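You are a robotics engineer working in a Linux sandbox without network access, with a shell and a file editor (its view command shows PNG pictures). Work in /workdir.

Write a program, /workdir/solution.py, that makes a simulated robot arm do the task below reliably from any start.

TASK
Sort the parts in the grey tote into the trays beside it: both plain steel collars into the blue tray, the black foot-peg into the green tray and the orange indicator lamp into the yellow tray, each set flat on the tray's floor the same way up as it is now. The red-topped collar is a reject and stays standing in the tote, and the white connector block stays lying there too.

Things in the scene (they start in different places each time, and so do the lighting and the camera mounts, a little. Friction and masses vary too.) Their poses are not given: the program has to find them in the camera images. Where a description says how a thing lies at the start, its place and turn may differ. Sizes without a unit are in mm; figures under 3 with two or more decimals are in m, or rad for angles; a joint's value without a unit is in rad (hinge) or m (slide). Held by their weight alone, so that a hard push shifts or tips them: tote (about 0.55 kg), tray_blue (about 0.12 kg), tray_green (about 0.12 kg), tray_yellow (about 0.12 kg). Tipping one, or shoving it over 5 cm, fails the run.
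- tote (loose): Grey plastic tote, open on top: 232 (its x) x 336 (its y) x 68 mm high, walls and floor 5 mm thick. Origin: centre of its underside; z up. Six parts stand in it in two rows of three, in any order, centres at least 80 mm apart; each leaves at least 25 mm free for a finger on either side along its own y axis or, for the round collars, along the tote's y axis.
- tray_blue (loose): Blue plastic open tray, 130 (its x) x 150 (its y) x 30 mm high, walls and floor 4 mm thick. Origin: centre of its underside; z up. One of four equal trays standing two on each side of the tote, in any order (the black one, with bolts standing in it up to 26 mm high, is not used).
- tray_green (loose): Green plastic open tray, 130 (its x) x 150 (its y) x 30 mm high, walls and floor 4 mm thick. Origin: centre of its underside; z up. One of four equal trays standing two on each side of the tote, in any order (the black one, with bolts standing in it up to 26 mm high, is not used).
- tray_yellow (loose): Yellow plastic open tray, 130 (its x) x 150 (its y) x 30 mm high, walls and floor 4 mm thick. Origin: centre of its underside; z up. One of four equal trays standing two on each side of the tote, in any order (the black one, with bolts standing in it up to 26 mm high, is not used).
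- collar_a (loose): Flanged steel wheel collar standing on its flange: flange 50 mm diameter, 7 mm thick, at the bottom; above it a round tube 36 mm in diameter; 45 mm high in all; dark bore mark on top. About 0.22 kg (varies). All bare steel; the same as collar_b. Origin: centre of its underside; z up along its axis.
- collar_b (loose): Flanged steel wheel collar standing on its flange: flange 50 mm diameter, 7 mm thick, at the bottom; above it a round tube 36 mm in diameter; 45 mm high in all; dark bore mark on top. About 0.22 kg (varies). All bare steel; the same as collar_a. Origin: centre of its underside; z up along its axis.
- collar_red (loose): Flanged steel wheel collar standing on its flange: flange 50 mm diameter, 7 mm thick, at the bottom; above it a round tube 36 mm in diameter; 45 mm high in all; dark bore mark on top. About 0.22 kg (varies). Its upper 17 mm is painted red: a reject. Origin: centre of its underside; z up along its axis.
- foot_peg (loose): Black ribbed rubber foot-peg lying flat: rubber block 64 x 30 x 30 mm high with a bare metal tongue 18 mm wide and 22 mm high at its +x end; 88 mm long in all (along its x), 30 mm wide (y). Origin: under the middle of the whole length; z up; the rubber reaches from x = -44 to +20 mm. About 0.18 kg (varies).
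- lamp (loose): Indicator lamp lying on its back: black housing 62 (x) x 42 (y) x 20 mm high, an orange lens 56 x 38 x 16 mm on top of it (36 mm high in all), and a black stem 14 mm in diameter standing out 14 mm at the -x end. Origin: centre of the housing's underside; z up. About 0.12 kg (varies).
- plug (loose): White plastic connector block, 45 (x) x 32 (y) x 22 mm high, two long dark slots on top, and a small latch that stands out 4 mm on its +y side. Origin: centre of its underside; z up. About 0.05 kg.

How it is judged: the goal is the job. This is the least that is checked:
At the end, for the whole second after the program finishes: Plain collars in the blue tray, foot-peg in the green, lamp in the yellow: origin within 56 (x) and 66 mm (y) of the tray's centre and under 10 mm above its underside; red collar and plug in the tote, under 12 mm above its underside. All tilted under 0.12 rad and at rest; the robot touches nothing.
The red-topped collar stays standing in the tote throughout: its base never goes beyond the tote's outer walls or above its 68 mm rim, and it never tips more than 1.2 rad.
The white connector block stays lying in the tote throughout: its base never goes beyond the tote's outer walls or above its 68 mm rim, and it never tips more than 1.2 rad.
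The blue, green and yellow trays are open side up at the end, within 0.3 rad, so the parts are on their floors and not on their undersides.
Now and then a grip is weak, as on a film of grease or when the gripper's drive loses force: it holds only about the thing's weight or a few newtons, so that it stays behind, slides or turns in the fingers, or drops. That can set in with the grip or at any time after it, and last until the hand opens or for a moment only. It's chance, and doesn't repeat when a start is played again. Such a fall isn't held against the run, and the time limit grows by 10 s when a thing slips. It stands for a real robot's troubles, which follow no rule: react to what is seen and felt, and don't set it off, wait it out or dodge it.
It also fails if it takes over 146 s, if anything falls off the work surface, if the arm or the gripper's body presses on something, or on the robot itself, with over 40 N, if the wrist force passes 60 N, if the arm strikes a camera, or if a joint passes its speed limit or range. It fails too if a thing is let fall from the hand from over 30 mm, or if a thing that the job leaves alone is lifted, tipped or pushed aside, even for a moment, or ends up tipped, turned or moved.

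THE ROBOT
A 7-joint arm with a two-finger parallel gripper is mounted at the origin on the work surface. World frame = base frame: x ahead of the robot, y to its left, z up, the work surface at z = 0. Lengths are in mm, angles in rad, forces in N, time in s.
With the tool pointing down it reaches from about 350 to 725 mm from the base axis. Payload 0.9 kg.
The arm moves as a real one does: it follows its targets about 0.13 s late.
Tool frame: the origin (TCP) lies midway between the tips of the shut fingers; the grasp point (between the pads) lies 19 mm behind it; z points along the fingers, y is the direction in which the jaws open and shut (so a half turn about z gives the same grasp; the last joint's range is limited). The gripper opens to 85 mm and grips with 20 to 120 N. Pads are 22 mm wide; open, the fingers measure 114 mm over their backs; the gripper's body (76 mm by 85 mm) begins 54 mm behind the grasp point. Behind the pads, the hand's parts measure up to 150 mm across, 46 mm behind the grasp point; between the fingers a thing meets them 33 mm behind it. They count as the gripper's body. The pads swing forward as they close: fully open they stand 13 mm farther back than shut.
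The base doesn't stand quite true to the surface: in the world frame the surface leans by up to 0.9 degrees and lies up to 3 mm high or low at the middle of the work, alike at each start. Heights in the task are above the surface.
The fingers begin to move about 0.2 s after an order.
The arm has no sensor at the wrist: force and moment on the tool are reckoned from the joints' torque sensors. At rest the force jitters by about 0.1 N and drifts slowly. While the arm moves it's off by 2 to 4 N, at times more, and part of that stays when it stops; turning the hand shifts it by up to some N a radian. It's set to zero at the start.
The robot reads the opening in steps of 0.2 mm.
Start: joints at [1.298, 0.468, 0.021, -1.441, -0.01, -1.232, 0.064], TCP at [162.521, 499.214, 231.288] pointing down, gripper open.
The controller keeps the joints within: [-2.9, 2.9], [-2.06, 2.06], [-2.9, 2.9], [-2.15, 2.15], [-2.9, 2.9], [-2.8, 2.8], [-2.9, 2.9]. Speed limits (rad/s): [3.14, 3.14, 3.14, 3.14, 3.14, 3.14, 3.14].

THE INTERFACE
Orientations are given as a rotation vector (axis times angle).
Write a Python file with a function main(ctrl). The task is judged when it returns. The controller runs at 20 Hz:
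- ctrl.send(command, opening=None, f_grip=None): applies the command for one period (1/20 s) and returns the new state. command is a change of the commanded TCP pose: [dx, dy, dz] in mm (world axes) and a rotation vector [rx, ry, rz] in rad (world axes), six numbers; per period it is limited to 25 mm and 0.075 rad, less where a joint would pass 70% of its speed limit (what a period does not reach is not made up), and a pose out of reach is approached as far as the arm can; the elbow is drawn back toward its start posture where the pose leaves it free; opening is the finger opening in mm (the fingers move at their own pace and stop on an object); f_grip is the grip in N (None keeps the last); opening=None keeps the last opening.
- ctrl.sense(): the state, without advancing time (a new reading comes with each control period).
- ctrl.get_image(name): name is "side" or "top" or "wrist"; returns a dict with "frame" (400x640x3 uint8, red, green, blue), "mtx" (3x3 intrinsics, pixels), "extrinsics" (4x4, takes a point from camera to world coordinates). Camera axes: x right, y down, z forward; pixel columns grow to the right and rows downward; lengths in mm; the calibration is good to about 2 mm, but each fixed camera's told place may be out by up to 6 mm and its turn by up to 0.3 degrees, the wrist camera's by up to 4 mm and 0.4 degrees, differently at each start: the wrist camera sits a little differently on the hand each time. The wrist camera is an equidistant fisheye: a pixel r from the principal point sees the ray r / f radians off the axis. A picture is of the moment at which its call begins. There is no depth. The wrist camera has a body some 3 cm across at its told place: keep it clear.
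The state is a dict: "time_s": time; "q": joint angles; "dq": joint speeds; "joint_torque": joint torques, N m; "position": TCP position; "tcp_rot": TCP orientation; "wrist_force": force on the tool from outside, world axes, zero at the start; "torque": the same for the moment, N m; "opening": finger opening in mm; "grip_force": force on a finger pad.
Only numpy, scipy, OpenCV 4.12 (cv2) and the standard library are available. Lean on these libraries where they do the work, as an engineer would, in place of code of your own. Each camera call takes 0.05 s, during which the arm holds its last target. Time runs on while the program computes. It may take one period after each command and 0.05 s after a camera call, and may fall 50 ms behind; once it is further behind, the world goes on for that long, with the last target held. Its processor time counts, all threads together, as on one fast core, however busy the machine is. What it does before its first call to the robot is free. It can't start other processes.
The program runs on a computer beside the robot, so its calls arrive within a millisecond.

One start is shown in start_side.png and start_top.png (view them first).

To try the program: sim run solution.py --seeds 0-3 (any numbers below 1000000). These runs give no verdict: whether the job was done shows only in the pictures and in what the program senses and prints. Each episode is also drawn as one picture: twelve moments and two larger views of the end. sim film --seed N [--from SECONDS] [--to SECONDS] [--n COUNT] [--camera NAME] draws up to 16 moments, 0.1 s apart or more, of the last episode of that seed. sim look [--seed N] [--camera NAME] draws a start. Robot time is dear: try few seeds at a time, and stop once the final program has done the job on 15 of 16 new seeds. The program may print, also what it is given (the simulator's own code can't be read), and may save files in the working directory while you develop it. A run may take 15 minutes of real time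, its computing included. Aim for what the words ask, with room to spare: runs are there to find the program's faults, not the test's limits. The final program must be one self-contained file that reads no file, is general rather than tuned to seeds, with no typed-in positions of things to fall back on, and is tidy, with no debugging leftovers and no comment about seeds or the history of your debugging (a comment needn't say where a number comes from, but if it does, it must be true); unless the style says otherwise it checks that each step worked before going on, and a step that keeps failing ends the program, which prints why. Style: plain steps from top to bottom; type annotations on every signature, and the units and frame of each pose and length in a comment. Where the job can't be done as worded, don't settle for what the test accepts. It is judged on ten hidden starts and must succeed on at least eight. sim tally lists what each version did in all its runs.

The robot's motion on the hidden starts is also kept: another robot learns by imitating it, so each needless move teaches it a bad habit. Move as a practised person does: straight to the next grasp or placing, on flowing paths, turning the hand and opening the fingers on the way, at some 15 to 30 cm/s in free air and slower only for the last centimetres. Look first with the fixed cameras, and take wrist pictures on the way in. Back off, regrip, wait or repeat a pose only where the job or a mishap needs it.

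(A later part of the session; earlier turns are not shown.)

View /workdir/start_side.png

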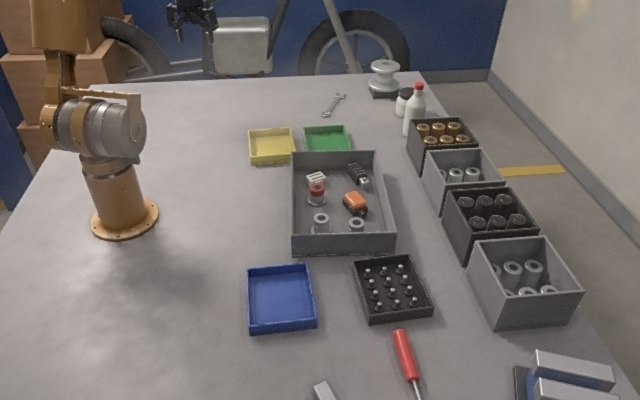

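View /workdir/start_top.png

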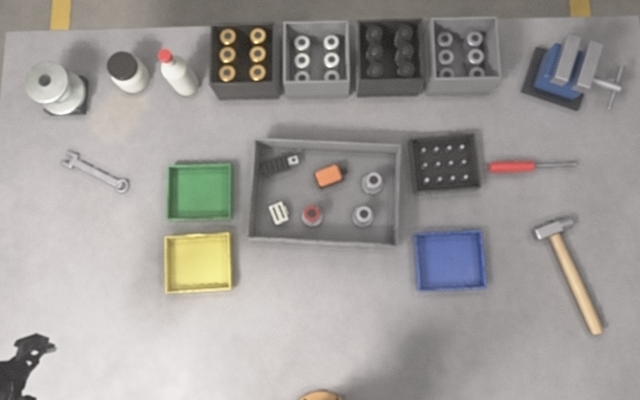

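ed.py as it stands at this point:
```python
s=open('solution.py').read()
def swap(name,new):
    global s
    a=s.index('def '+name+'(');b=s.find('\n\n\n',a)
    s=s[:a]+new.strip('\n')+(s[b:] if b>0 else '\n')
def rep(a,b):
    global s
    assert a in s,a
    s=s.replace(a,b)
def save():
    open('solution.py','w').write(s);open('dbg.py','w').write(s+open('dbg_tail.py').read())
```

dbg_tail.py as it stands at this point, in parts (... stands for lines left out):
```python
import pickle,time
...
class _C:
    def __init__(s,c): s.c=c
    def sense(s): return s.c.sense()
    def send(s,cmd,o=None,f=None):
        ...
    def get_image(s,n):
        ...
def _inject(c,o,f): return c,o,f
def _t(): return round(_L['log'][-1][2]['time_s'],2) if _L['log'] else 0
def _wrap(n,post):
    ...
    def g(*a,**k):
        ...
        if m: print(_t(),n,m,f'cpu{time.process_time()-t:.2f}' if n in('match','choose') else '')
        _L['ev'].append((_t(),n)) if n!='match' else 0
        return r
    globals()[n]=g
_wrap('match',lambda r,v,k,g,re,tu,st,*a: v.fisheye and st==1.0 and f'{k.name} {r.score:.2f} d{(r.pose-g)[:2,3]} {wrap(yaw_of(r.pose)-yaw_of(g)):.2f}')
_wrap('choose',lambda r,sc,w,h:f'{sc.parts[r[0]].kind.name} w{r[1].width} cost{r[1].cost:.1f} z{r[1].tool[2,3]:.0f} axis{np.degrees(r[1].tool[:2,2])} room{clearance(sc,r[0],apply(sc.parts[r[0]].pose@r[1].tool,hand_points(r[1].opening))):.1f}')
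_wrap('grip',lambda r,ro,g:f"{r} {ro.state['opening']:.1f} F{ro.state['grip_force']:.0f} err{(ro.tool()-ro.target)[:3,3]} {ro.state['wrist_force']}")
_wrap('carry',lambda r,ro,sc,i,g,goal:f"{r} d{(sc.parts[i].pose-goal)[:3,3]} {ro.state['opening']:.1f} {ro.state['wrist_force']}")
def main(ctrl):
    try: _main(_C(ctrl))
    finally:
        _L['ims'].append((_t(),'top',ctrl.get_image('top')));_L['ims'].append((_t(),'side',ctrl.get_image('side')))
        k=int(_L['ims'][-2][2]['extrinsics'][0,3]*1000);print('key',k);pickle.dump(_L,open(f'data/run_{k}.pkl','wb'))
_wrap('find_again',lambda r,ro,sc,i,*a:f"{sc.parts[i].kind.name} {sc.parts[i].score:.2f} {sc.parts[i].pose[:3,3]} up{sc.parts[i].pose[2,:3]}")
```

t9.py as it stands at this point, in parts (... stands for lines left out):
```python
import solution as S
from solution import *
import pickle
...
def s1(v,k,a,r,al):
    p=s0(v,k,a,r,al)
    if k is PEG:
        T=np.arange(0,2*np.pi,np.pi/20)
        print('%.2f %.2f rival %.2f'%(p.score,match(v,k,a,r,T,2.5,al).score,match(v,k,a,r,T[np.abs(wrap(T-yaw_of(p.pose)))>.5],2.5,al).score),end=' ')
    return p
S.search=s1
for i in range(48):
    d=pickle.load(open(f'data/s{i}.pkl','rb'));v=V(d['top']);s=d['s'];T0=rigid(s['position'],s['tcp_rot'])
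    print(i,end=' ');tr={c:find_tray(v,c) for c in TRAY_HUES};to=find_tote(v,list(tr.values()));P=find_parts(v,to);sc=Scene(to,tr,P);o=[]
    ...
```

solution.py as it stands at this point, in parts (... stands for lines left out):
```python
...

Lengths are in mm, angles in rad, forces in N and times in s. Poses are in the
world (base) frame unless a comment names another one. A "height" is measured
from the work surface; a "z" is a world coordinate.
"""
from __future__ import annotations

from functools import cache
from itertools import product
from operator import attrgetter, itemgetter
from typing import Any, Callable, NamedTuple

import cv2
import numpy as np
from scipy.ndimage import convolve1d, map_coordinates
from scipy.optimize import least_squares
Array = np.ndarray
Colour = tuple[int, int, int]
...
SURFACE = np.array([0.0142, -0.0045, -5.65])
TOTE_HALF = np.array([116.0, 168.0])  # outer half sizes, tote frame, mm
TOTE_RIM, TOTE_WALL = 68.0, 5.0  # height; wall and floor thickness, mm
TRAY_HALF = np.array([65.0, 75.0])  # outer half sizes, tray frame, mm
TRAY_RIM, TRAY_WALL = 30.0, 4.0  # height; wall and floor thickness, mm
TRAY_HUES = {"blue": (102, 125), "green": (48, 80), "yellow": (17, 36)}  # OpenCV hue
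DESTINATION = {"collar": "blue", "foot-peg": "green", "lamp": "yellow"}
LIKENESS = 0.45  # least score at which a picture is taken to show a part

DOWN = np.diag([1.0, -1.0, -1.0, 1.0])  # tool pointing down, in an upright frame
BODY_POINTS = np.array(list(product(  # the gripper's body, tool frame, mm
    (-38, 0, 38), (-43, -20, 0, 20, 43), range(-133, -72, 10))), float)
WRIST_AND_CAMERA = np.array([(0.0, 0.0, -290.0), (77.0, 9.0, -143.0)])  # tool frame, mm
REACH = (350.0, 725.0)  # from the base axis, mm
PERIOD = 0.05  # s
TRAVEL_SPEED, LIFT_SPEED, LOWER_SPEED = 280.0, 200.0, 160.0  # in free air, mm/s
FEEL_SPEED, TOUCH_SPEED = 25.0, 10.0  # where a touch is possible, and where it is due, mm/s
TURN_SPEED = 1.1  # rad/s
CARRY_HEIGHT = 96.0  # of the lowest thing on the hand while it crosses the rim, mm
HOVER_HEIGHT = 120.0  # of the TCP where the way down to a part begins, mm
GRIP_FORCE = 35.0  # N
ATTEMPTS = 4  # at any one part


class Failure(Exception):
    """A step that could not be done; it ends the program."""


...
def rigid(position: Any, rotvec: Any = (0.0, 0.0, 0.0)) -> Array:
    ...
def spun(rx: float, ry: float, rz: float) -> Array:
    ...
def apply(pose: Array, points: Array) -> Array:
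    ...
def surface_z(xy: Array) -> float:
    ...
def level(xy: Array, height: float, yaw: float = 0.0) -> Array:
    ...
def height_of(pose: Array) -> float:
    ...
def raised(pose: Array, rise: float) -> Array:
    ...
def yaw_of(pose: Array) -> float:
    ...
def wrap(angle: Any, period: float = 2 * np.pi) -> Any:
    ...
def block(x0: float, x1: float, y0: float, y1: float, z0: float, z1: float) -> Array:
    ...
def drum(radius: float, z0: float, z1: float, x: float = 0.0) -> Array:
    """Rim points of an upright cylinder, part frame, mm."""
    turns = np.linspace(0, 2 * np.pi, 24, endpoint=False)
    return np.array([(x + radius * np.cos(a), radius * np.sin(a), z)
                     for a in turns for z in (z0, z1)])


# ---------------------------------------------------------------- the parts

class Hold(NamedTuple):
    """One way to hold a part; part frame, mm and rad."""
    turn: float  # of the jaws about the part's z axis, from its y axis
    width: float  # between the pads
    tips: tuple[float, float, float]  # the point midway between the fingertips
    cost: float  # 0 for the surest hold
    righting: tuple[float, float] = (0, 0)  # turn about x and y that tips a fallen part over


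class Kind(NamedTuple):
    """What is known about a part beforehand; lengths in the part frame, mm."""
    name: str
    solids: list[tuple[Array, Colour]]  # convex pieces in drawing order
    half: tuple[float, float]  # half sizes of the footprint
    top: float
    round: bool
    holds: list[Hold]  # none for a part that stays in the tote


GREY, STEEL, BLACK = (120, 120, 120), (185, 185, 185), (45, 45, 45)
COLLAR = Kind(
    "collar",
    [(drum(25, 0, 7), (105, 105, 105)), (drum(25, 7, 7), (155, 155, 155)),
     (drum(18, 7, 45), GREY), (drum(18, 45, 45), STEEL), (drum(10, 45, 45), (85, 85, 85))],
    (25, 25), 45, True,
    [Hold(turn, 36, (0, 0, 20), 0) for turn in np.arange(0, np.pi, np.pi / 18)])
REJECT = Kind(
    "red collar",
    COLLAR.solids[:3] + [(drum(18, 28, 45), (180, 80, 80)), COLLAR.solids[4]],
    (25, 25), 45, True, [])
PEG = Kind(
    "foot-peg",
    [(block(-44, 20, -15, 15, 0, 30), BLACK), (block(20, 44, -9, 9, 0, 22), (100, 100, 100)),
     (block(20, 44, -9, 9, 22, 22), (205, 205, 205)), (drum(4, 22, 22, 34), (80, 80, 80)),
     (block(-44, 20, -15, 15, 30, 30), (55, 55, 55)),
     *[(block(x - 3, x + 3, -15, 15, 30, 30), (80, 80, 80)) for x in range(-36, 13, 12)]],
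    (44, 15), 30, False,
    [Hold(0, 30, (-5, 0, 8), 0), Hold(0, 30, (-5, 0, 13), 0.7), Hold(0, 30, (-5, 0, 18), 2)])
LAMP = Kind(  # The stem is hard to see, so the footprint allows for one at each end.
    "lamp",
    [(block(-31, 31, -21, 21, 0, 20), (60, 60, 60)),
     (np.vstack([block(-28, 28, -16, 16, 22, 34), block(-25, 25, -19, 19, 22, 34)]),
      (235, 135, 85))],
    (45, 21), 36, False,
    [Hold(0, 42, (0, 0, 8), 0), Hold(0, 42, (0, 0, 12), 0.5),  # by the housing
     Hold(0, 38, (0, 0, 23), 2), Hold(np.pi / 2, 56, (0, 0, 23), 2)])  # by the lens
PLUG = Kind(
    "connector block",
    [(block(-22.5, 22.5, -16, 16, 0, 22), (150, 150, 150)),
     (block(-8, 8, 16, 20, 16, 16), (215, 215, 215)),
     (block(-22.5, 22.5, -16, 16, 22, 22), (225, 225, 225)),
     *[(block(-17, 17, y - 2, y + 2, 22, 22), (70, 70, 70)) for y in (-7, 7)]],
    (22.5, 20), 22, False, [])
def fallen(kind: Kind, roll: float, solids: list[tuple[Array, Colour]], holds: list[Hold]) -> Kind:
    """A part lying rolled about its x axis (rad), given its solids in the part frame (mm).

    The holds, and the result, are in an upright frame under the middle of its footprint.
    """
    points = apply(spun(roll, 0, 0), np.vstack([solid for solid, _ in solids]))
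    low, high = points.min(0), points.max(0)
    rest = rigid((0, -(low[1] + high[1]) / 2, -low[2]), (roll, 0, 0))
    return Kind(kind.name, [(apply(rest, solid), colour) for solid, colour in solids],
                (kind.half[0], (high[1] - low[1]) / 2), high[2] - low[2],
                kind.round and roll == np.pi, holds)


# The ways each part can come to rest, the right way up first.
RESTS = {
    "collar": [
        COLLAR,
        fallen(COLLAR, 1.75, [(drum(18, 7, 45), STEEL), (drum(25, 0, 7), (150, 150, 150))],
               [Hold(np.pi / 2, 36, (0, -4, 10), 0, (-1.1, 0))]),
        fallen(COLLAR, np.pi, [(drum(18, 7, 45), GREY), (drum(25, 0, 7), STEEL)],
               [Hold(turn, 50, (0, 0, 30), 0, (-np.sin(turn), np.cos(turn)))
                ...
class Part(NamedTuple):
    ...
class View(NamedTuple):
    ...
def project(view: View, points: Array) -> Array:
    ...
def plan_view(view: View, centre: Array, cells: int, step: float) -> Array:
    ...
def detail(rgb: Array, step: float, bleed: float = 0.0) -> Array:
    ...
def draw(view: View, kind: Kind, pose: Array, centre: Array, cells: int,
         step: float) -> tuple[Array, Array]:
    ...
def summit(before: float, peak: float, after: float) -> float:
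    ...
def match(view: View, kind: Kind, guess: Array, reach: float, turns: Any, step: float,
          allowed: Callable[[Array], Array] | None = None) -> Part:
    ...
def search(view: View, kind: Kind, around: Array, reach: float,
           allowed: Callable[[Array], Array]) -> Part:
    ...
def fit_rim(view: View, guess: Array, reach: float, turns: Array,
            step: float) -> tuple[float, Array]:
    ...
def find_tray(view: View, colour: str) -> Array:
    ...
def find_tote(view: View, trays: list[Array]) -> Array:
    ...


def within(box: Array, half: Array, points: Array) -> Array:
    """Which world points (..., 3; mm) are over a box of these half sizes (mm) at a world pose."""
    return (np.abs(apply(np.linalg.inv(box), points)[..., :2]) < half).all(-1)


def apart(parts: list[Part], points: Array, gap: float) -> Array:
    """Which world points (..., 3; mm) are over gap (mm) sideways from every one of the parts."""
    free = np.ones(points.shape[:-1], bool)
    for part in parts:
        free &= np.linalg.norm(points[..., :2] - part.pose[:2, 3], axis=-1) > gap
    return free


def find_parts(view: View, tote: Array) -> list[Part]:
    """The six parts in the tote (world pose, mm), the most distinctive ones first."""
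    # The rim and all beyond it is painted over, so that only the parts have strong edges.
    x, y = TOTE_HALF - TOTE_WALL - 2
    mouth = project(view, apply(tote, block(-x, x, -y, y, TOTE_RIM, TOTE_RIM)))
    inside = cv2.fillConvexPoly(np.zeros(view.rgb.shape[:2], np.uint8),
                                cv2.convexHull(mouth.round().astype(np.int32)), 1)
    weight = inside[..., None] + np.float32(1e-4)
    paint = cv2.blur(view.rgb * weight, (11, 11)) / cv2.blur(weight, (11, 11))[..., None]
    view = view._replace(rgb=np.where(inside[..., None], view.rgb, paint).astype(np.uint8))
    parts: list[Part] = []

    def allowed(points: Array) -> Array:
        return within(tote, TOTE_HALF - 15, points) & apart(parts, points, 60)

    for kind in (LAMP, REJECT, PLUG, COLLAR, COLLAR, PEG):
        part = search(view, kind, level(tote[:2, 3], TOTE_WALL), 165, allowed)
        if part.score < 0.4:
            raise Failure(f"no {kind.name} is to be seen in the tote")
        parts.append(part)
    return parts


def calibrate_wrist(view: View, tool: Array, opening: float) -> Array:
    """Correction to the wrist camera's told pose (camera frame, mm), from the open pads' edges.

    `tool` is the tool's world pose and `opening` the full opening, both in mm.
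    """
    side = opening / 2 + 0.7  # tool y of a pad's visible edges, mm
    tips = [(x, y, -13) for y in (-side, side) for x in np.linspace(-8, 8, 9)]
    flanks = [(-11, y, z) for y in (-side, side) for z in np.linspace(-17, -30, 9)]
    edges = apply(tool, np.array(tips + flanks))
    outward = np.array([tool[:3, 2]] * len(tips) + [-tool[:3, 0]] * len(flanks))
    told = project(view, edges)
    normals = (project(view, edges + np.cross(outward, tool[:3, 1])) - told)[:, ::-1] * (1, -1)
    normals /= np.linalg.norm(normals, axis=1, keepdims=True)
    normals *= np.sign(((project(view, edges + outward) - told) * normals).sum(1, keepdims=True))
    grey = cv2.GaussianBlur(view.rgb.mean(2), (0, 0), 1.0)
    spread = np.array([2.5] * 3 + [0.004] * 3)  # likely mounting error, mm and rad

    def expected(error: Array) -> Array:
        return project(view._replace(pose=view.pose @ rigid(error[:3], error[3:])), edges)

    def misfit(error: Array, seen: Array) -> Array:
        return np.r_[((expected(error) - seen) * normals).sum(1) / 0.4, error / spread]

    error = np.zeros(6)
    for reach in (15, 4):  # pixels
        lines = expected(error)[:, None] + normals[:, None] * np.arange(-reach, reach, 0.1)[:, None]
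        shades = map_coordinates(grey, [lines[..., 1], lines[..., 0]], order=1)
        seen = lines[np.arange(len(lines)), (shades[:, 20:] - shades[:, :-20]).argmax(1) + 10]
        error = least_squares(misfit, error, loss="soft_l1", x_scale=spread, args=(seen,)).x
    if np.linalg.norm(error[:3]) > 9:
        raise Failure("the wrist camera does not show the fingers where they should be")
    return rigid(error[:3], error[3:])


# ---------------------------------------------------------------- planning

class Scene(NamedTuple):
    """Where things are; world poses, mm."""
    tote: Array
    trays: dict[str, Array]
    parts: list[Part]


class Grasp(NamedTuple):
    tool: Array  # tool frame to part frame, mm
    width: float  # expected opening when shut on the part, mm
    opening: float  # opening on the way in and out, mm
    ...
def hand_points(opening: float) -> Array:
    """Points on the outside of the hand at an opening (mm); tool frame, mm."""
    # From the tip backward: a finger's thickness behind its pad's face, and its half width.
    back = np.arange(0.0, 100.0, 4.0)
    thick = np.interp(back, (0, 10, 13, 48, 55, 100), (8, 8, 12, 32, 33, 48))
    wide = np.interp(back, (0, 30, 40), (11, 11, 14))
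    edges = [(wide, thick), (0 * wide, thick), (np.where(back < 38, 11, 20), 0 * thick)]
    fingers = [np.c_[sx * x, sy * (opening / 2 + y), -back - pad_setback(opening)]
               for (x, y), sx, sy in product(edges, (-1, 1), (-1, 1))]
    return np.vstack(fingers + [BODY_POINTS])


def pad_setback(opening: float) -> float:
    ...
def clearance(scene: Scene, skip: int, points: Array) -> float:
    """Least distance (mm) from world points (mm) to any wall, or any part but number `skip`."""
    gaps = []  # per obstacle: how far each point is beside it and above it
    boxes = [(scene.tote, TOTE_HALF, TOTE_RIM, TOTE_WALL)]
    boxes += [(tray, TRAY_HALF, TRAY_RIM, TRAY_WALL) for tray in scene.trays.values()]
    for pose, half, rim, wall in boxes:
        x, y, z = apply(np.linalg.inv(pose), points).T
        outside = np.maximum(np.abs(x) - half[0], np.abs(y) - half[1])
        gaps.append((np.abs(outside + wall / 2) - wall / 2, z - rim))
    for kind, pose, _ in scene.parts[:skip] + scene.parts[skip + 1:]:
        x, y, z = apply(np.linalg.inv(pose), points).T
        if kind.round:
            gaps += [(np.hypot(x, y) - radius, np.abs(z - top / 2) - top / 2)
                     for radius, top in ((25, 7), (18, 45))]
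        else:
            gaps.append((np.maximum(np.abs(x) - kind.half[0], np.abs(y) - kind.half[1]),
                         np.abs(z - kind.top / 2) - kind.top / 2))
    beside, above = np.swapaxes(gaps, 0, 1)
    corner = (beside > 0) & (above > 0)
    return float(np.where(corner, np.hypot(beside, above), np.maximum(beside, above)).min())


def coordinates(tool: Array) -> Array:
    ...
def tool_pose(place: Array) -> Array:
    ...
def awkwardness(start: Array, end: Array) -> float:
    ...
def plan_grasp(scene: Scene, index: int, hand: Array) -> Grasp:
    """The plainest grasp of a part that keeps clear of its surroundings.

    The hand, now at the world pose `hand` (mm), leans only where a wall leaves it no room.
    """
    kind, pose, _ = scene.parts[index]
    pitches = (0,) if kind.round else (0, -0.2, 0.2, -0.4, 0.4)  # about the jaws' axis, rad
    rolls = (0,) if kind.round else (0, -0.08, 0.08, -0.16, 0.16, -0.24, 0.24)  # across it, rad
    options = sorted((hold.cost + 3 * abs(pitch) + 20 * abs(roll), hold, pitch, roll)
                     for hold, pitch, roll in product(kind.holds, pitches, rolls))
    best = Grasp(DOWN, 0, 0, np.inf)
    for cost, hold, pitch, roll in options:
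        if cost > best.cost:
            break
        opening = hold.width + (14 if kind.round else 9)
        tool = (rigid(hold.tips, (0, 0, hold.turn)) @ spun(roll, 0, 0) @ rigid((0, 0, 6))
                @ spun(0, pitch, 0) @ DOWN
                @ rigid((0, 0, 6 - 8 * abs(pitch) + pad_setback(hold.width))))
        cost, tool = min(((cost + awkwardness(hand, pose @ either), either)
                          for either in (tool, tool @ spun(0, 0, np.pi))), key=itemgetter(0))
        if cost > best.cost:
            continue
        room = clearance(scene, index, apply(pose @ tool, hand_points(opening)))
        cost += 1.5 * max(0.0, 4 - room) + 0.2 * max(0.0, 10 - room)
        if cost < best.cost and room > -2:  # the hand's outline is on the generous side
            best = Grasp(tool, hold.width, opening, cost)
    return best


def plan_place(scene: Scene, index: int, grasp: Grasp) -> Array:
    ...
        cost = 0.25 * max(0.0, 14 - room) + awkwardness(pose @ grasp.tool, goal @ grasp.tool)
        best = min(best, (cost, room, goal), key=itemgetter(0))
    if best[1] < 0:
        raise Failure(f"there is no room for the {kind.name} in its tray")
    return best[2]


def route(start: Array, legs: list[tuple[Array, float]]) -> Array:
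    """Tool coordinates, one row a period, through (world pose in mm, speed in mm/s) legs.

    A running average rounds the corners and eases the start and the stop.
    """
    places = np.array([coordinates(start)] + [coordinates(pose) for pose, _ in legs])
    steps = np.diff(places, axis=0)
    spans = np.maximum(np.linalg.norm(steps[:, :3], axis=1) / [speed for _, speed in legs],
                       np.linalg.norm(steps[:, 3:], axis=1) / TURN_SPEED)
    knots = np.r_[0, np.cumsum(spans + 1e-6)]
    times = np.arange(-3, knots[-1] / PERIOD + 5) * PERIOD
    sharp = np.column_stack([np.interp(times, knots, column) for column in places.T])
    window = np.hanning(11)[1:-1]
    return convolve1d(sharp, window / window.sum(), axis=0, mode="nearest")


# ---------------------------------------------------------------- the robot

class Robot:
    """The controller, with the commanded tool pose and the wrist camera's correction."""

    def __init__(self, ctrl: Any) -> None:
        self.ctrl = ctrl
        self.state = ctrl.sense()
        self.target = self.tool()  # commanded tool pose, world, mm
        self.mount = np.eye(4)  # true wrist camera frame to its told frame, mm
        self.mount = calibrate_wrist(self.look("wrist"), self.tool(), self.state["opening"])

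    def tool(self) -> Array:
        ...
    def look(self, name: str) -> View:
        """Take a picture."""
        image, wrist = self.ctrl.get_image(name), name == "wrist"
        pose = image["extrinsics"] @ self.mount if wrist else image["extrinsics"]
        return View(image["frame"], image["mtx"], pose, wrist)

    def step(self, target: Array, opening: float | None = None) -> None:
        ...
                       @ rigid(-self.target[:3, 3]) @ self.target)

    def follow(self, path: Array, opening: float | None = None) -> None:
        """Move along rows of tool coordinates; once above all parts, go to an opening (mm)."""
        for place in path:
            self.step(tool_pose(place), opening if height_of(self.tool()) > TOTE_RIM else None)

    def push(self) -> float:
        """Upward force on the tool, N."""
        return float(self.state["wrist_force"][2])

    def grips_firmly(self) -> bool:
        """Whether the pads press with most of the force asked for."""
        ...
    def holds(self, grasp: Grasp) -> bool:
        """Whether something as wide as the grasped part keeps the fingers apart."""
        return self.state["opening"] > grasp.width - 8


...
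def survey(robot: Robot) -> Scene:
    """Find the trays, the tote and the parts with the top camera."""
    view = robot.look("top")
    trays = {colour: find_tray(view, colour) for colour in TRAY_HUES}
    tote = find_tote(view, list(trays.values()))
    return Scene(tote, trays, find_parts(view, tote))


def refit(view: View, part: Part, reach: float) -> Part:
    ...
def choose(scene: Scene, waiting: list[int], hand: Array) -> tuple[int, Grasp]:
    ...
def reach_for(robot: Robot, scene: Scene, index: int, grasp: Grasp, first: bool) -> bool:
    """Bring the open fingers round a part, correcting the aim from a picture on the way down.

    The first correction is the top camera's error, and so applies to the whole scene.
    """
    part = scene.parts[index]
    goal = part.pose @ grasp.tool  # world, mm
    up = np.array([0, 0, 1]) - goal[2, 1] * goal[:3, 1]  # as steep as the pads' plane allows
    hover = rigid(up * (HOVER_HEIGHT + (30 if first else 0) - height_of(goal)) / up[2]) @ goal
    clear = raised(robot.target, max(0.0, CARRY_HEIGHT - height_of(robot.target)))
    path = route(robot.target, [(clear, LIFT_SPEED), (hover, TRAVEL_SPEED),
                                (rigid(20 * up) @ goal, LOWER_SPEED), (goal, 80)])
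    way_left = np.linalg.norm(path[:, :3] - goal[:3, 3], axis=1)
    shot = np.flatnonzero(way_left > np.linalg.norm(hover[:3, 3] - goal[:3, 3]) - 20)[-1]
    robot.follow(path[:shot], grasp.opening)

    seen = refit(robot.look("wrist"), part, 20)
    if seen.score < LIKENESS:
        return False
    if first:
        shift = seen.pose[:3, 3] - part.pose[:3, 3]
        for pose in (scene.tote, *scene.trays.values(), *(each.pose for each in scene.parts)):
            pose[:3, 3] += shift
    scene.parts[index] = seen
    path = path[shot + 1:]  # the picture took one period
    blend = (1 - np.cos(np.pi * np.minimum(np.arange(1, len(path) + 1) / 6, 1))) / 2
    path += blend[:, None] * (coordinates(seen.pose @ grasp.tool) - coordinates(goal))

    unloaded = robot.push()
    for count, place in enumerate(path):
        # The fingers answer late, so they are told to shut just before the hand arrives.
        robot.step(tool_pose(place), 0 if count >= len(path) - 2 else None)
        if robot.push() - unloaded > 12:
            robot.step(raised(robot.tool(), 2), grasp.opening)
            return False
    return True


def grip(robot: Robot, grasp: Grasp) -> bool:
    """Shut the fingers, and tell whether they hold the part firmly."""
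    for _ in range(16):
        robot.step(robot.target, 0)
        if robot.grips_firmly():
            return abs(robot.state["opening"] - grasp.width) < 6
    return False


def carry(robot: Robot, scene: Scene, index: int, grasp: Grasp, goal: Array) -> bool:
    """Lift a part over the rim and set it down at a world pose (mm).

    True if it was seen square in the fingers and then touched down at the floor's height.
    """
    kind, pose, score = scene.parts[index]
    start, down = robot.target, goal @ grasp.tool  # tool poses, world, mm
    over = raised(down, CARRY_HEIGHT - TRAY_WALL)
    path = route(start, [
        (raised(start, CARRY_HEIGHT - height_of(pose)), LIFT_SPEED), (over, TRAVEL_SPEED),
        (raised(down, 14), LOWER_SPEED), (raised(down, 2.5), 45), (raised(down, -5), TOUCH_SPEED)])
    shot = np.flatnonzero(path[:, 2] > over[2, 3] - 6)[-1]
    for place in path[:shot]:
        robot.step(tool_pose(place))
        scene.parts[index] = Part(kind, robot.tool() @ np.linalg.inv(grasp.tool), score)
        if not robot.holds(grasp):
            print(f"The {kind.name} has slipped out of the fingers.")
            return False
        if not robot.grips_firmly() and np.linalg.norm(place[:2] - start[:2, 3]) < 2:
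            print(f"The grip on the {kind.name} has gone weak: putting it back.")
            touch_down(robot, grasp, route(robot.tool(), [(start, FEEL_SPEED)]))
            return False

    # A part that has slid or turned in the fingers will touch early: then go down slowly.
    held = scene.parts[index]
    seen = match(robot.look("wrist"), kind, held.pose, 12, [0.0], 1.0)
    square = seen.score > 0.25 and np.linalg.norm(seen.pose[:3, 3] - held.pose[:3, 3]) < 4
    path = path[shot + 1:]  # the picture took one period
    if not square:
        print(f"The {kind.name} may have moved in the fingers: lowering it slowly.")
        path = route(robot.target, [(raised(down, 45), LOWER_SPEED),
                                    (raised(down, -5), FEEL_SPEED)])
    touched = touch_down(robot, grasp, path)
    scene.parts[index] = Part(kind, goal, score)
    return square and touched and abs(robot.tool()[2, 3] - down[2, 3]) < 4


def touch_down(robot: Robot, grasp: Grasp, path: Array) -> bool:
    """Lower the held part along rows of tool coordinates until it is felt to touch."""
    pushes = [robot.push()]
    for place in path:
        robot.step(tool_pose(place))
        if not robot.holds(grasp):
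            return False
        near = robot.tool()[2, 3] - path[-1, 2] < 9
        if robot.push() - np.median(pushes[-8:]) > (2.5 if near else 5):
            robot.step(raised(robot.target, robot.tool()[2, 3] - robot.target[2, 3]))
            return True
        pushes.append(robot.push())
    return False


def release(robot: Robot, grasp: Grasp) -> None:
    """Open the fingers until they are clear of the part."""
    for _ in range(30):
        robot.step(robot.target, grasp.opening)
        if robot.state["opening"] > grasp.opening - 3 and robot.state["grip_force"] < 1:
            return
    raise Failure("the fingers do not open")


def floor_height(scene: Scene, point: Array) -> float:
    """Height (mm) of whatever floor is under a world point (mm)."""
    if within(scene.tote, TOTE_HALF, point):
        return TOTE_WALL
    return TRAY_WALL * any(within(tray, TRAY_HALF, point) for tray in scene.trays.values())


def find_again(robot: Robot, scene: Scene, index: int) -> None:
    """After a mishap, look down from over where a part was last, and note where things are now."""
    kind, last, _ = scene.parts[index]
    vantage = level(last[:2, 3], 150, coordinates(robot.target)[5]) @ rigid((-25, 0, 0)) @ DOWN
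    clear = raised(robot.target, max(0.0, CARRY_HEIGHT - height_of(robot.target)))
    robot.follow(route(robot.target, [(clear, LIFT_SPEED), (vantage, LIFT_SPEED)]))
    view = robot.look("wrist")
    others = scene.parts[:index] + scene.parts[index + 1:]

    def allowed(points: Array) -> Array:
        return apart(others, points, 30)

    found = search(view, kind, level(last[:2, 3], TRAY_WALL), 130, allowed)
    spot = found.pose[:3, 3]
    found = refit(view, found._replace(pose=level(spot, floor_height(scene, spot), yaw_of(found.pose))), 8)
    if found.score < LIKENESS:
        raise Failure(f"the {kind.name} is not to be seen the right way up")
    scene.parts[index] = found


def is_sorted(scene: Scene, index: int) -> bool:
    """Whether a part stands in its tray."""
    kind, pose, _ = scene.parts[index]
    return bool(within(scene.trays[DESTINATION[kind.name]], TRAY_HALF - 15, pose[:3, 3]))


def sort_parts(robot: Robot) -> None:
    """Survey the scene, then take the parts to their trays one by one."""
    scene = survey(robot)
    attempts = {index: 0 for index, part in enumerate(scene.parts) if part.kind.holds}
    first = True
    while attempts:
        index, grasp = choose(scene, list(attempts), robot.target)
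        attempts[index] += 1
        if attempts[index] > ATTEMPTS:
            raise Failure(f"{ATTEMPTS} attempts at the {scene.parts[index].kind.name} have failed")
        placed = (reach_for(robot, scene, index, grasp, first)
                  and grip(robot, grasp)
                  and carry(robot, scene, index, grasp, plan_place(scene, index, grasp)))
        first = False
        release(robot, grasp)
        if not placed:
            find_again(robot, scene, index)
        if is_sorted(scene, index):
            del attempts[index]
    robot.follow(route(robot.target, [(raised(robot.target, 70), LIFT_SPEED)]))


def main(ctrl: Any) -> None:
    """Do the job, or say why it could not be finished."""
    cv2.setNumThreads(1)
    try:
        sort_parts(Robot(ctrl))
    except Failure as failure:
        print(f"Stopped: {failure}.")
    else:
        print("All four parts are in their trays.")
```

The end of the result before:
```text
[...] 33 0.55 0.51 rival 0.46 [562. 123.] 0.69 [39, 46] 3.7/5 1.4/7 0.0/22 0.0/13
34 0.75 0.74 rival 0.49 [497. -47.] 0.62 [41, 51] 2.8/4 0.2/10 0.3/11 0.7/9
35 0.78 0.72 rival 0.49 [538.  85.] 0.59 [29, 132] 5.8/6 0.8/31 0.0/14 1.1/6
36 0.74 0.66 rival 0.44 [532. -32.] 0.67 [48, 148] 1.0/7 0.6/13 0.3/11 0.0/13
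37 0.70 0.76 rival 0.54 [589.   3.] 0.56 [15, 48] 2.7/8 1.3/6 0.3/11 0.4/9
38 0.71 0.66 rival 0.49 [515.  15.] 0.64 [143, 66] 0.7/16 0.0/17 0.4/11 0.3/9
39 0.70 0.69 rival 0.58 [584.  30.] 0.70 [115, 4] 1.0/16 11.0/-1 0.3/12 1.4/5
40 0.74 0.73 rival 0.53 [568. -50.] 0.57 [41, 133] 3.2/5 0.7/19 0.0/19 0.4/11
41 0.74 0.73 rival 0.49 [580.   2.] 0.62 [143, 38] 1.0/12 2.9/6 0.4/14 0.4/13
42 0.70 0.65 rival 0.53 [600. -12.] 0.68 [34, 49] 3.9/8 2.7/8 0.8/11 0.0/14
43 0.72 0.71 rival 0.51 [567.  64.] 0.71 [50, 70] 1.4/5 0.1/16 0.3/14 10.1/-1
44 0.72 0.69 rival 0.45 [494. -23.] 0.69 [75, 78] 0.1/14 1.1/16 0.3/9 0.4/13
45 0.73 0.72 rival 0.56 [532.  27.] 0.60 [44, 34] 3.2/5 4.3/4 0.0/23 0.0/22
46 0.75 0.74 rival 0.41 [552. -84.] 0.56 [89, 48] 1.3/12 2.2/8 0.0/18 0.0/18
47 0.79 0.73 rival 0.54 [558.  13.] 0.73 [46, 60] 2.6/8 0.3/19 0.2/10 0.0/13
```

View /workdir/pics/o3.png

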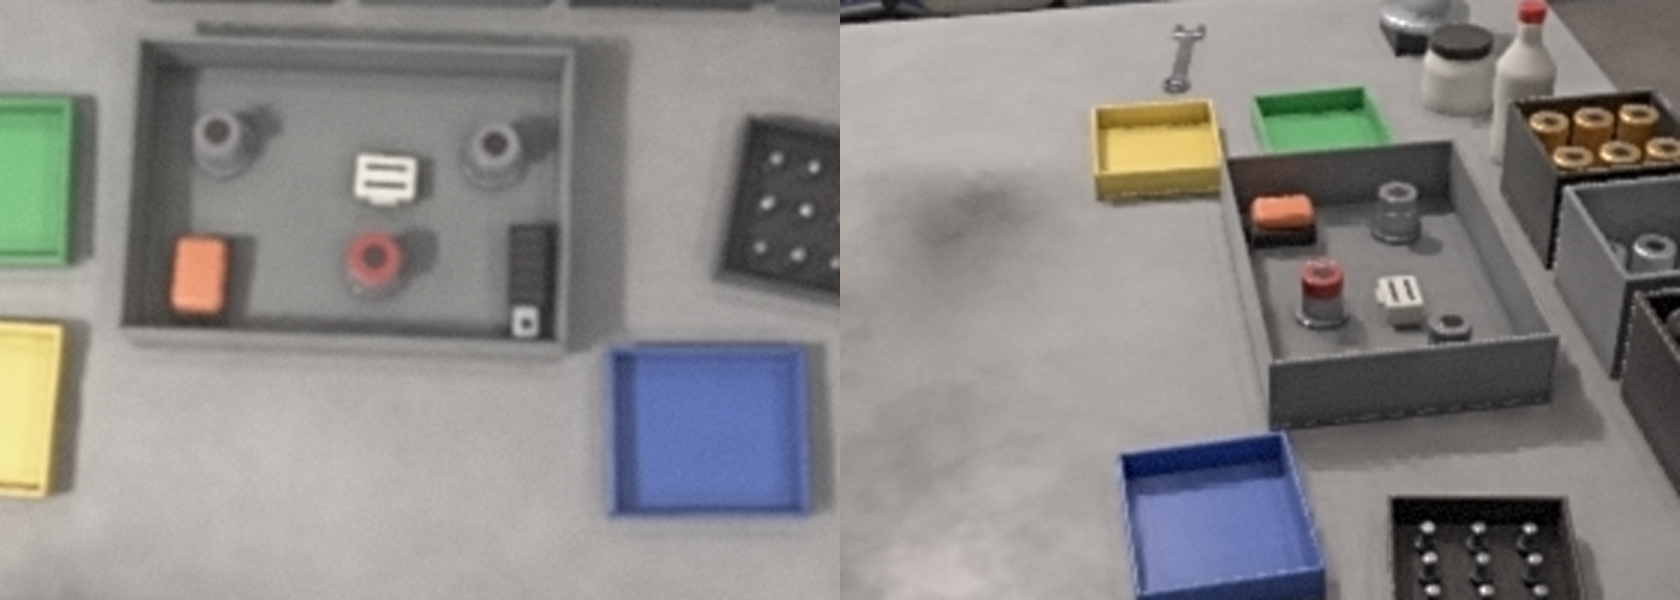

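```bash
cd /workdir; python3 - <<'E'
from ed import *
rep('''    [Hold(0, 30, (-5, 0, 8), 0), Hold(0, 30, (-5, 0, 13), 0.7), Hold(0, 30, (-5, 0, 18), 2)])''',
'''    [Hold(0, 30, (-5, 0, z), cost) for z, cost in ((8, 0), (13, 0.7), (18, 2))]  # across it
    + [Hold(np.pi / 2, 64, (-12, y, 23), 4.5 + abs(y) / 4) for y in (-4, 0, 4)])  # by its ends''')
rep("    [Hold(turn, 36, (0, 0, 20), 0) for turn in np.arange(0, np.pi, np.pi / 18)])","    [Hold(turn, 36, (0, 0, z), cost) for turn in ANY_TURN for z, cost in ((20, 0), (28, 1.2))])")
rep("for turn in np.arange(0, np.pi, np.pi / 18)","for turn in ANY_TURN")
rep("GREY, STEEL, BLACK =","ANY_TURN = np.arange(0, np.pi, np.pi / 18)  # rad\nGREY, STEEL, BLACK =")
rep("pitches = (0,) if kind.round else","pitches = (0, -0.2, 0.2) if kind.round else")
rep("    pitches = (0, -0.2, 0.2) if kind.round else (0, -0.2, 0.2, -0.4, 0.4)  # about the jaws' axis, rad","    # Leans about the jaws' axis and across it, rad.\n    pitches = (0, -0.2, 0.2) if kind.round else (0, -0.2, 0.2, -0.4, 0.4)")
rep("  # across it, rad","")
rep("[(drum(18, 7, 45), STEEL), (drum(25, 0, 7), (150, 150, 150))],","""[(drum(18, 7, 45), (90, 90, 90)), (drum(25, 0, 7), (90, 90, 90)),
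                              (block(-9, 9, 17, 17, 9, 44), STEEL),
                              (block(-13, 13, 24, 24, 1, 6), STEEL)],""")
# clearance
rep('''    """Least distance (mm) from world points (mm) to any wall, or any part but number `skip`."""''','''    """Least distance (mm) from world points (mm) to any wall, or any part but number `skip`.

    Each wall counts as solid on the side away from the first point.
    """''')
rep("gaps.append((np.abs(outside + wall / 2) - wall / 2, z - rim))","gaps.append((outside if outside[0] > -wall / 2 else -wall - outside, z - rim))")
rep("np.vstack(fingers + [BODY_POINTS])","np.vstack([(0, 0, -20), *fingers, BODY_POINTS])")
rep('"""Points on the outside of the hand at an opening (mm); tool frame, mm."""','"""The point between the pads, then the hand\'s outline at an opening (mm); tool frame, mm."""')
rep("room > -2:  # the hand's outline is on the generous side","room > 0:")
rep("goal[:3, 3]) - 20)[-1]","goal[:3, 3]) - 34)[-1]");rep("HOVER_HEIGHT = 120","HOVER_HEIGHT = 125");rep("len(path) + 1) / 6","len(path) + 1) / 5")
# grasp carries the hold
rep("    width: float  # expected opening when shut on the part, mm\n","    hold: Hold\n");rep("grasp.width","grasp.hold.width");rep("Grasp(tool, hold.width,","Grasp(tool, hold,");rep("Grasp(DOWN, 0, 0, np.inf)","Grasp(DOWN, kind.holds[0], 0, np.inf)")
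# top camera correction
rep('''        self.mount = np.eye(4)  #''','''        self.home = self.target  # a pose that leaves the top camera a free view
        self.top_error = np.zeros(3)  # top camera's true place less its told one, world, mm
        self.mount = np.eye(4)  #''')
rep('''        pose = image["extrinsics"] @ self.mount if wrist else image["extrinsics"]
''','''        told = image["extrinsics"]
        pose = told @ self.mount if wrist else rigid(self.top_error) @ told
''')
rep("and the wrist camera's correction","and the cameras' corrections")
rep("        shift = seen.pose[:3, 3] - part.pose[:3, 3]\n","        robot.top_error = seen.pose[:3, 3] - part.pose[:3, 3]\n");rep("pose[:3, 3] += shift","pose[:3, 3] += robot.top_error")
rep("    parts: list[Part]\n\n\nclass Grasp","    parts: list[Part]\n    picture: Array  # what the top camera saw at the start\n\n\nclass Grasp");rep("find_parts(view, tote))","find_parts(view, tote), view.rgb)")
rep('''def route(''','''def plan_righting(scene: Scene, index: int, grasp: Grasp) -> Array:
    """World pose (mm) on the bare surface at which a fallen part is past its balance point.

    The place is between the tote and the base, and the hand leans along the tote's side.
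    """
    kind, pose, _ = scene.parts[index]
    tip = spun(*grasp.hold.righting, 0)
    corners = np.vstack([solid for solid, _ in kind.solids])
    load = np.vstack([apply(grasp.tool, hand_points(grasp.opening)), corners])
    lean = np.arctan2(tip[1, 2], tip[0, 2])  # which way the hand goes, part frame
    options = []
    for side, along in product((-1, 1), (-100, -50, 0, 50, 100)):
        spot = apply(scene.tote, np.array([-TOTE_HALF[0] - 90, along, 0]))
        goal = level(spot, -apply(tip, corners)[:, 2].min(),
                     yaw_of(scene.tote) + side * np.pi / 2 - lean) @ tip
        tool = goal @ grasp.tool
        camera = apply(tool, WRIST_AND_CAMERA)[1]
        room = min(clearance(scene, index, apply(goal, load)), camera[2] - surface_z(camera) - 15,
                   clearance(scene, index, np.array([spot, camera])) - 20)
        if room > 8:
            cost = awkwardness(pose @ grasp.tool, tool) + side * along / 100
            options.append((cost, goal))
    if not options:
        raise Failure(f"there is no room to turn the {kind.name} the right way up")
    return min(options, key=itemgetter(0))[1]


def floor_height(scene: Scene, point: Array) -> float:
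    """Height (mm) of whatever floor is under a world point (mm)."""
    if within(scene.tote, TOTE_HALF, point):
        return TOTE_WALL
    return TRAY_WALL * any(within(tray, TRAY_HALF, point) for tray in scene.trays.values())


def route(''')
import ed
a=ed.s.index("def carry(")
ed.s=ed.s[:a]+'''def touch_down(robot: Robot, grasp: Grasp, path: Array) -> bool:
    """Lower the held part along rows of tool coordinates until it is felt to touch."""
    pushes = [robot.push()]
    for place in path:
        robot.step(tool_pose(place))
        if not robot.holds(grasp):
            return False
        near = robot.tool()[2, 3] - path[-1, 2] < 9
        if robot.push() - np.median(pushes[-8:]) > (2.5 if near else 5):
            robot.step(raised(robot.target, robot.tool()[2, 3] - robot.target[2, 3]))
            return True
        pushes.append(robot.push())
    return False


def carry(robot: Robot, scene: Scene, index: int, grasp: Grasp, goal: Array) -> bool:
    """Lift a part over the rim and set it down at a world pose (mm).

    True if it was seen square in the fingers and then touched down at the floor's height.
    """
    kind, pose, score = scene.parts[index]
    start, down = robot.target, goal @ grasp.tool  # tool poses, world, mm
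    over = raised(down, CARRY_HEIGHT - TRAY_WALL)
    path = route(start, [
        (raised(start, 8), 70), (raised(start, CARRY_HEIGHT - height_of(pose)), LIFT_SPEED),
        (over, TRAVEL_SPEED), (raised(down, 14), LOWER_SPEED), (raised(down, 2.5), 45),
        (raised(down, -5), TOUCH_SPEED)])
    shot = np.flatnonzero(path[:, 2] > over[2, 3] - 25)[-1]
    for place in path[:shot]:
        robot.step(tool_pose(place))
        scene.parts[index] = Part(kind, robot.tool() @ np.linalg.inv(grasp.tool), score)
        if not robot.holds(grasp):
            print(f"The {kind.name} has slipped out of the fingers.")
            return False
        if not robot.grips_firmly() and np.linalg.norm(place[:2] - start[:2, 3]) < 2:
            print(f"The grip on the {kind.name} has gone weak: putting it back.")
            touch_down(robot, grasp, route(robot.tool(), [(start, 2 * FEEL_SPEED)]))
            return False

    # A part that has slid or turned in the fingers will touch early: then go down slowly.
    held = scene.parts[index]
    seen = match(robot.look("wrist"), kind, held.pose, 12, [0.0], 1.0)
    square = (robot.grips_firmly() and seen.score > 0.2
              and np.linalg.norm(seen.pose[:3, 3] - held.pose[:3, 3]) < 4)
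    path = path[shot + 1:]  # the picture took one period
    if not square or any(grasp.hold.righting):
        print(f"Feeling for the floor with the {kind.name}.")
        path = route(robot.target, [(raised(down, 35), LOWER_SPEED),
                                    (raised(down, -5), FEEL_SPEED)])
    touched = touch_down(robot, grasp, path)
    scene.parts[index] = Part(kind, goal, score)
    return square and touched and abs(robot.tool()[2, 3] - down[2, 3]) < 4


def release(robot: Robot, grasp: Grasp) -> None:
    """Open the fingers until they are clear of the part."""
    opening = max(grasp.opening, robot.state["opening"] + 4 * robot.grips_firmly())  # mm
    for _ in range(30):
        robot.step(robot.target, opening)
        if robot.state["opening"] > opening - 3 and robot.state["grip_force"] < 5:
            break
    else:
        raise Failure("the fingers do not open")
    if robot.target[2, 2] > -0.8:  # a hand that leans this far has to back out from the part
        robot.follow(route(robot.target, [(robot.target @ rigid((0, 0, -50)), 80)]))


def identify(view: View, scene: Scene, index: int, reach: float,
             allowed: Callable[[Array], Array]) -> Part:
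    """Find a part, whichever way up, within reach (mm) of where it was last."""
    kind, last, _ = scene.parts[index]
    around = level(last[:2, 3], floor_height(scene, last[:3, 3]))
    return max((search(view, rest, around, reach, allowed) for rest in RESTS[kind.name]),
               key=attrgetter("score"))


def vacant(scene: Scene, index: int, points: Array) -> Array:
    """At which world points (..., 3; mm) a part could lie: off the walls and the other parts."""
    free = apart(scene.parts[:index] + scene.parts[index + 1:], points, 34)
    for box, half in [(scene.tote, TOTE_HALF), *product(scene.trays.values(), [TRAY_HALF])]:
        free &= within(box, half - 16, points) | ~within(box, half + 12, points)
    return free & (np.linalg.norm(points[..., :2], axis=-1) < REACH[1] + 30)


def look_closely(robot: Robot, scene: Scene, index: int) -> Part:
    """What the wrist camera makes of a part from over the place where it was last."""
    vantage = level(scene.parts[index].pose[:2, 3], HOVER_HEIGHT + 10, coordinates(robot.target)[5])
    robot.travel(vantage @ DOWN)
    return identify(robot.look("wrist"), scene, index, 30, partial(vacant, scene, index))


def find_again(robot: Robot, scene: Scene, index: int) -> None:
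    """After a mishap, find where and which way up a part is, and what it has knocked aside."""
    if height_of(robot.tool()) < TOTE_RIM:  # it has not fallen far
        found = look_closely(robot, scene, index)
        if found.score > 0.6:
            scene.parts[index] = found
            return

    robot.travel(robot.home)
    view = robot.look("top")
    scene.trays.update({colour: find_tray(view, colour) for colour in TRAY_HUES})
    scene.tote[:] = fit_rim(view, scene.tote, 12, np.linspace(-0.06, 0.06, 21), 1.0)[1]
    for other, part in enumerate(scene.parts):
        if other != index:
            now = search(view, part.kind, part.pose, 25, partial(vacant, scene, other))
            scene.parts[other] = now if now.score > 0.6 else part
    change = cv2.blur(cv2.absdiff(view.rgb, scene.picture).max(2), (13, 13))

    def allowed(points: Array) -> Array:
        pixels = project(view, points + (0, 0, 25)).astype(np.float32)
        return vacant(scene, index, points) & (cv2.remap(change, pixels, None, 1) > 15)

    scene.parts[index] = identify(view, scene, index, 200, allowed)
    scene.parts[index] = found = look_closely(robot, scene, index)
    if found.score < LIKENESS:
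        raise Failure(f"the {found.kind.name} has fallen and is not to be found on any floor")


def is_sorted(scene: Scene, index: int) -> bool:
    """Whether a part stands the right way up in its tray, clear of the walls."""
    kind, pose, _ = scene.parts[index]
    tray = scene.trays[DESTINATION[kind.name]]
    corners = apply(pose, np.vstack([solid for solid, _ in kind.solids]))
    in_the_way = kind.round and np.linalg.norm(pose[:2, 3] - tray[:2, 3]) < 24  # of its twin
    return (kind is RESTS[kind.name][0] and not in_the_way
            and bool(within(tray, TRAY_HALF - TRAY_WALL + 1, corners).all()))


def sort_parts(robot: Robot) -> None:
    """Survey the scene, then take the parts to their trays one by one."""
    scene = survey(robot)
    attempts = {index: 0 for index, part in enumerate(scene.parts) if part.kind.holds}
    first = True
    while attempts:
        index, grasp = choose(scene, list(attempts), robot.target)
        attempts[index] += 1
        if attempts[index] > ATTEMPTS:
            raise Failure(f"{ATTEMPTS} attempts at the {scene.parts[index].kind.name} have failed")
        righting = any(grasp.hold.righting)
        plan = plan_righting if righting else plan_place
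        placed = (reach_for(robot, scene, index, grasp, first)
                  and grip(robot, grasp)
                  and carry(robot, scene, index, grasp, plan(scene, index, grasp)))
        release(robot, grasp)
        if righting or not placed:
            find_again(robot, scene, index)
        if is_sorted(scene, index):
            del attempts[index]
        first = False
    robot.follow(route(robot.target, [(robot.clear_pose(), LIFT_SPEED)]))


'''+ed.s[ed.s.index("def main("):]
rep("import cache","import cache, partial");rep("ATTEMPTS = 4","ATTEMPTS = 6");rep("LIKENESS = 0.45","LIKENESS = 0.35")
rep('''    clear = raised(robot.target, max(0.0, CARRY_HEIGHT - height_of(robot.target)))
    path = route(robot.target, [(clear, LIFT_SPEED)''','''    path = route(robot.target, [(robot.clear_pose(), LIFT_SPEED)''')
rep('''    def push(self''','''    def clear_pose(self) -> Array:
        """The commanded pose, raised if need be to pass over everything; world, mm."""
        return raised(self.target, max(0.0, CARRY_HEIGHT - height_of(self.target)))

    def travel(self, goal: Array) -> None:
        """Rise clear and move to a world tool pose (mm)."""
        self.follow(route(self.target, [(self.clear_pose(), LIFT_SPEED), (goal, TRAVEL_SPEED)]))

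    def push(self''')
t=open('dbg_tail.py').read()
t+='''_wrap('identify',lambda r,v,sc,i,re,al:f"{'W' if v.fisheye else 'T'} rest{[k is r.kind for k in RESTS[r.kind.name]].index(True)} {r.score:.2f} {r.pose[:2,3]} {yaw_of(r.pose):.2f}")\n'''
t=t.replace("d{(sc.parts[i].pose-goal)[:3,3]}","d{(ro.tool()-goal@g.tool)[:3,3]}")
open('dbg_tail.py','w').write(t)
save()
E
sed -i 's/Scene(to,tr,P)/Scene(to,tr,P,None)/; s/wrap(T-yaw_of(p.pose))/wrap(T-yaw_of(p.pose),np.pi)/' t9.py; OMP_NUM_THREADS=1 python3 t9.py | grep -E "^(0|5|9|13|17|19|23|33|37|39|43) "; for s in 17 39 19 23 33; do sim run dbg.py --seeds $s | grep -v -E "^1 run"; done
```

```text
0 0.71 0.68 rival 0.52 [533. -75.] 0.64 [33, 24] 4.8/5 4.6/13 0.0/12 0.2/11
5 0.59 0.50 rival 0.42 [571.  27.] 0.63 [34, 44] 4.1/8 4.0/6 0.4/13 0.0/16
9 0.72 0.69 rival 0.43 [594.  21.] 0.67 [28, 87] 6.0/4 0.1/17 0.0/14 0.3/10
13 0.71 0.67 rival 0.41 [540. 124.] 0.52 [43, 87] 1.9/7 1.1/14 0.2/12 2.2/5
17 0.66 0.62 rival 0.46 [587.  82.] 0.67 [30, 6] 5.3/6 6.3/5 0.0/11 0.1/10
19 0.75 0.71 rival 0.49 [582. -80.] 0.56 [135, 21] 0.8/21 7.4/4 0.1/12 0.0/14
23 0.70 0.70 rival 0.53 [486. 110.] 0.70 [41, 21] 2.1/5 4.7/14 0.4/14 0.0/12
33 0.55 0.51 rival 0.46 [562. 123.] 0.69 [39, 46] 3.7/5 1.4/7 0.0/22 0.0/13
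37 0.70 0.76 rival 0.54 [589.   3.] 0.56 [15, 48] 2.7/8 1.3/6 0.3/11 0.4/9
39 0.70 0.69 rival 0.42 [584.  30.] 0.70 [115, 4] 1.0/16 7.9/5 0.3/12 1.4/5
43 0.72 0.71 rival 0.51 [567.  64.] 0.71 [50, 70] 1.4/5 0.1/16 0.3/14 2.8/6
seed 17: stopped at 0.64 s: the program stopped with an error, or used up its computing time (0.64 s, 0.44 s of it while the program computed)
  peaks (forces smoothed over 0.04 s; joint_speed as a share of its limit): {'wrist_N': 0.05, 'joint_speed': 0.0}
  printed:
    Traceback (most recent call last):
      File "/workdir/dbg.py", line 982, in main
        try: _main(_C(ctrl))
             ~~~~~^^^^^^^^^^
      File "/workdir/dbg.py", line 949, in main
        sort_parts(Robot(ctrl))
        ~~~~~~~~~~^^^^^^^^^^^^^
      File "/workdir/dbg.py", line 927, in sort_parts
        index, grasp = choose(scene, list(attempts), robot.target)
                       ~~~~~~^^^^^^^^^^^^^^^^^^^^^^^^^^^^^^^^^^^^^
      File "/workdir/dbg.py", line 972, in g
        t=time.process_time();r=f(*a,**k);m=post(r,*a)
                                            ~~~~^^^^^^
      File "/workdir/dbg.py", line 978, in <lambda>
        _wrap('choose',lambda r,sc,w,h:f'{sc.parts[r[0]].kind.name} w{r[1].width} cost{r[1].cost:.1f} z{r[1].tool[2,3]:.0f} axis{np.degrees(r[1].tool[:2,2])} room{clearance(sc,r[0],apply(sc.parts[r[0]].pose@r[1].tool,hand_points(r[1].opening))):.1f}')
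                                                                      ^^^^^^^^^^
    AttributeError: 'Grasp' object has no attribute 'width'
    key 306980
seed 39: stopped at 0.86 s: the program stopped with an error, or used up its computing time (0.86 s, 0.66 s of it while the program computed)
  peaks (forces smoothed over 0.04 s; joint_speed as a share of its limit): {'wrist_N': 0.05, 'joint_speed': 0.0}
  printed:
    Traceback (most recent call last):
      File "/workdir/dbg.py", line 982, in main
        try: _main(_C(ctrl))
             ~~~~~^^^^^^^^^^
      File "/workdir/dbg.py", line 949, in main
        sort_parts(Robot(ctrl))
        ~~~~~~~~~~^^^^^^^^^^^^^
      File "/workdir/dbg.py", line 927, in sort_parts
        index, grasp = choose(scene, list(attempts), robot.target)
                       ~~~~~~^^^^^^^^^^^^^^^^^^^^^^^^^^^^^^^^^^^^^
      File "/workdir/dbg.py", line 972, in g
        t=time.process_time();r=f(*a,**k);m=post(r,*a)
                                            ~~~~^^^^^^
      File "/workdir/dbg.py", line 978, in <lambda>
        _wrap('choose',lambda r,sc,w,h:f'{sc.parts[r[0]].kind.name} w{r[1].width} cost{r[1].cost:.1f} z{r[1].tool[2,3]:.0f} axis{np.degrees(r[1].tool[:2,2])} room{clearance(sc,r[0],apply(sc.parts[r[0]].pose@r[1].tool,hand_points(r[1].opening))):.1f}')
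                                                                      ^^^^^^^^^^
    AttributeError: 'Grasp' object has no attribute 'width'
    key 285225
seed 19: stopped at 0.55 s: the program stopped with an error, or used up its computing time (0.55 s, 0.35 s of it while the program computed)
  peaks (forces smoothed over 0.04 s; joint_speed as a share of its limit): {'wrist_N': 0.05, 'joint_speed': 0.0}
  printed:
    Traceback (most recent call last):
      File "/workdir/dbg.py", line 982, in main
        try: _main(_C(ctrl))
             ~~~~~^^^^^^^^^^
      File "/workdir/dbg.py", line 949, in main
        sort_parts(Robot(ctrl))
        ~~~~~~~~~~^^^^^^^^^^^^^
      File "/workdir/dbg.py", line 927, in sort_parts
        index, grasp = choose(scene, list(attempts), robot.target)
                       ~~~~~~^^^^^^^^^^^^^^^^^^^^^^^^^^^^^^^^^^^^^
      File "/workdir/dbg.py", line 972, in g
        t=time.process_time();r=f(*a,**k);m=post(r,*a)
                                            ~~~~^^^^^^
      File "/workdir/dbg.py", line 978, in <lambda>
        _wrap('choose',lambda r,sc,w,h:f'{sc.parts[r[0]].kind.name} w{r[1].width} cost{r[1].cost:.1f} z{r[1].tool[2,3]:.0f} axis{np.degrees(r[1].tool[:2,2])} room{clearance(sc,r[0],apply(sc.parts[r[0]].pose@r[1].tool,hand_points(r[1].opening))):.1f}')
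                                                                      ^^^^^^^^^^
    AttributeError: 'Grasp' object has no attribute 'width'
    key 302422
seed 23: stopped at 0.59 s: the program stopped with an error, or used up its computing time (0.59 s, 0.39 s of it while the program computed)
  peaks (forces smoothed over 0.04 s; joint_speed as a share of its limit): {'wrist_N': 0.05, 'joint_speed': 0.0}
  printed:
    Traceback (most recent call last):
      File "/workdir/dbg.py", line 982, in main
        try: _main(_C(ctrl))
             ~~~~~^^^^^^^^^^
      File "/workdir/dbg.py", line 949, in main
        sort_parts(Robot(ctrl))
        ~~~~~~~~~~^^^^^^^^^^^^^
      File "/workdir/dbg.py", line 927, in sort_parts
        index, grasp = choose(scene, list(attempts), robot.target)
                       ~~~~~~^^^^^^^^^^^^^^^^^^^^^^^^^^^^^^^^^^^^^
      File "/workdir/dbg.py", line 972, in g
        t=time.process_time();r=f(*a,**k);m=post(r,*a)
                                            ~~~~^^^^^^
      File "/workdir/dbg.py", line 978, in <lambda>
        _wrap('choose',lambda r,sc,w,h:f'{sc.parts[r[0]].kind.name} w{r[1].width} cost{r[1].cost:.1f} z{r[1].tool[2,3]:.0f} axis{np.degrees(r[1].tool[:2,2])} room{clearance(sc,r[0],apply(sc.parts[r[0]].pose@r[1].tool,hand_points(r[1].opening))):.1f}')
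                                                                      ^^^^^^^^^^
    AttributeError: 'Grasp' object has no attribute 'width'
    key 291411
seed 33: stopped at 0.66 s: the program stopped with an error, or used up its computing time (0.66 s, 0.46 s of it while the program computed)
  peaks (forces smoothed over 0.04 s; joint_speed as a share of its limit): {'wrist_N': 0.05, 'joint_speed': 0.0}
  printed:
    Traceback (most recent call last):
      File "/workdir/dbg.py", line 982, in main
        try: _main(_C(ctrl))
             ~~~~~^^^^^^^^^^
      File "/workdir/dbg.py", line 949, in main
        sort_parts(Robot(ctrl))
        ~~~~~~~~~~^^^^^^^^^^^^^
      File "/workdir/dbg.py", line 927, in sort_parts
        index, grasp = choose(scene, list(attempts), robot.target)
                       ~~~~~~^^^^^^^^^^^^^^^^^^^^^^^^^^^^^^^^^^^^^
      File "/workdir/dbg.py", line 972, in g
        t=time.process_time();r=f(*a,**k);m=post(r,*a)
                                            ~~~~^^^^^^
      File "/workdir/dbg.py", line 978, in <lambda>
        _wrap('choose',lambda r,sc,w,h:f'{sc.parts[r[0]].kind.name} w{r[1].width} cost{r[1].cost:.1f} z{r[1].tool[2,3]:.0f} axis{np.degrees(r[1].tool[:2,2])} room{clearance(sc,r[0],apply(sc.parts[r[0]].pose@r[1].tool,hand_points(r[1].opening))):.1f}')
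                                                                      ^^^^^^^^^^
    AttributeError: 'Grasp' object has no attribute 'width'
    key 299929
```

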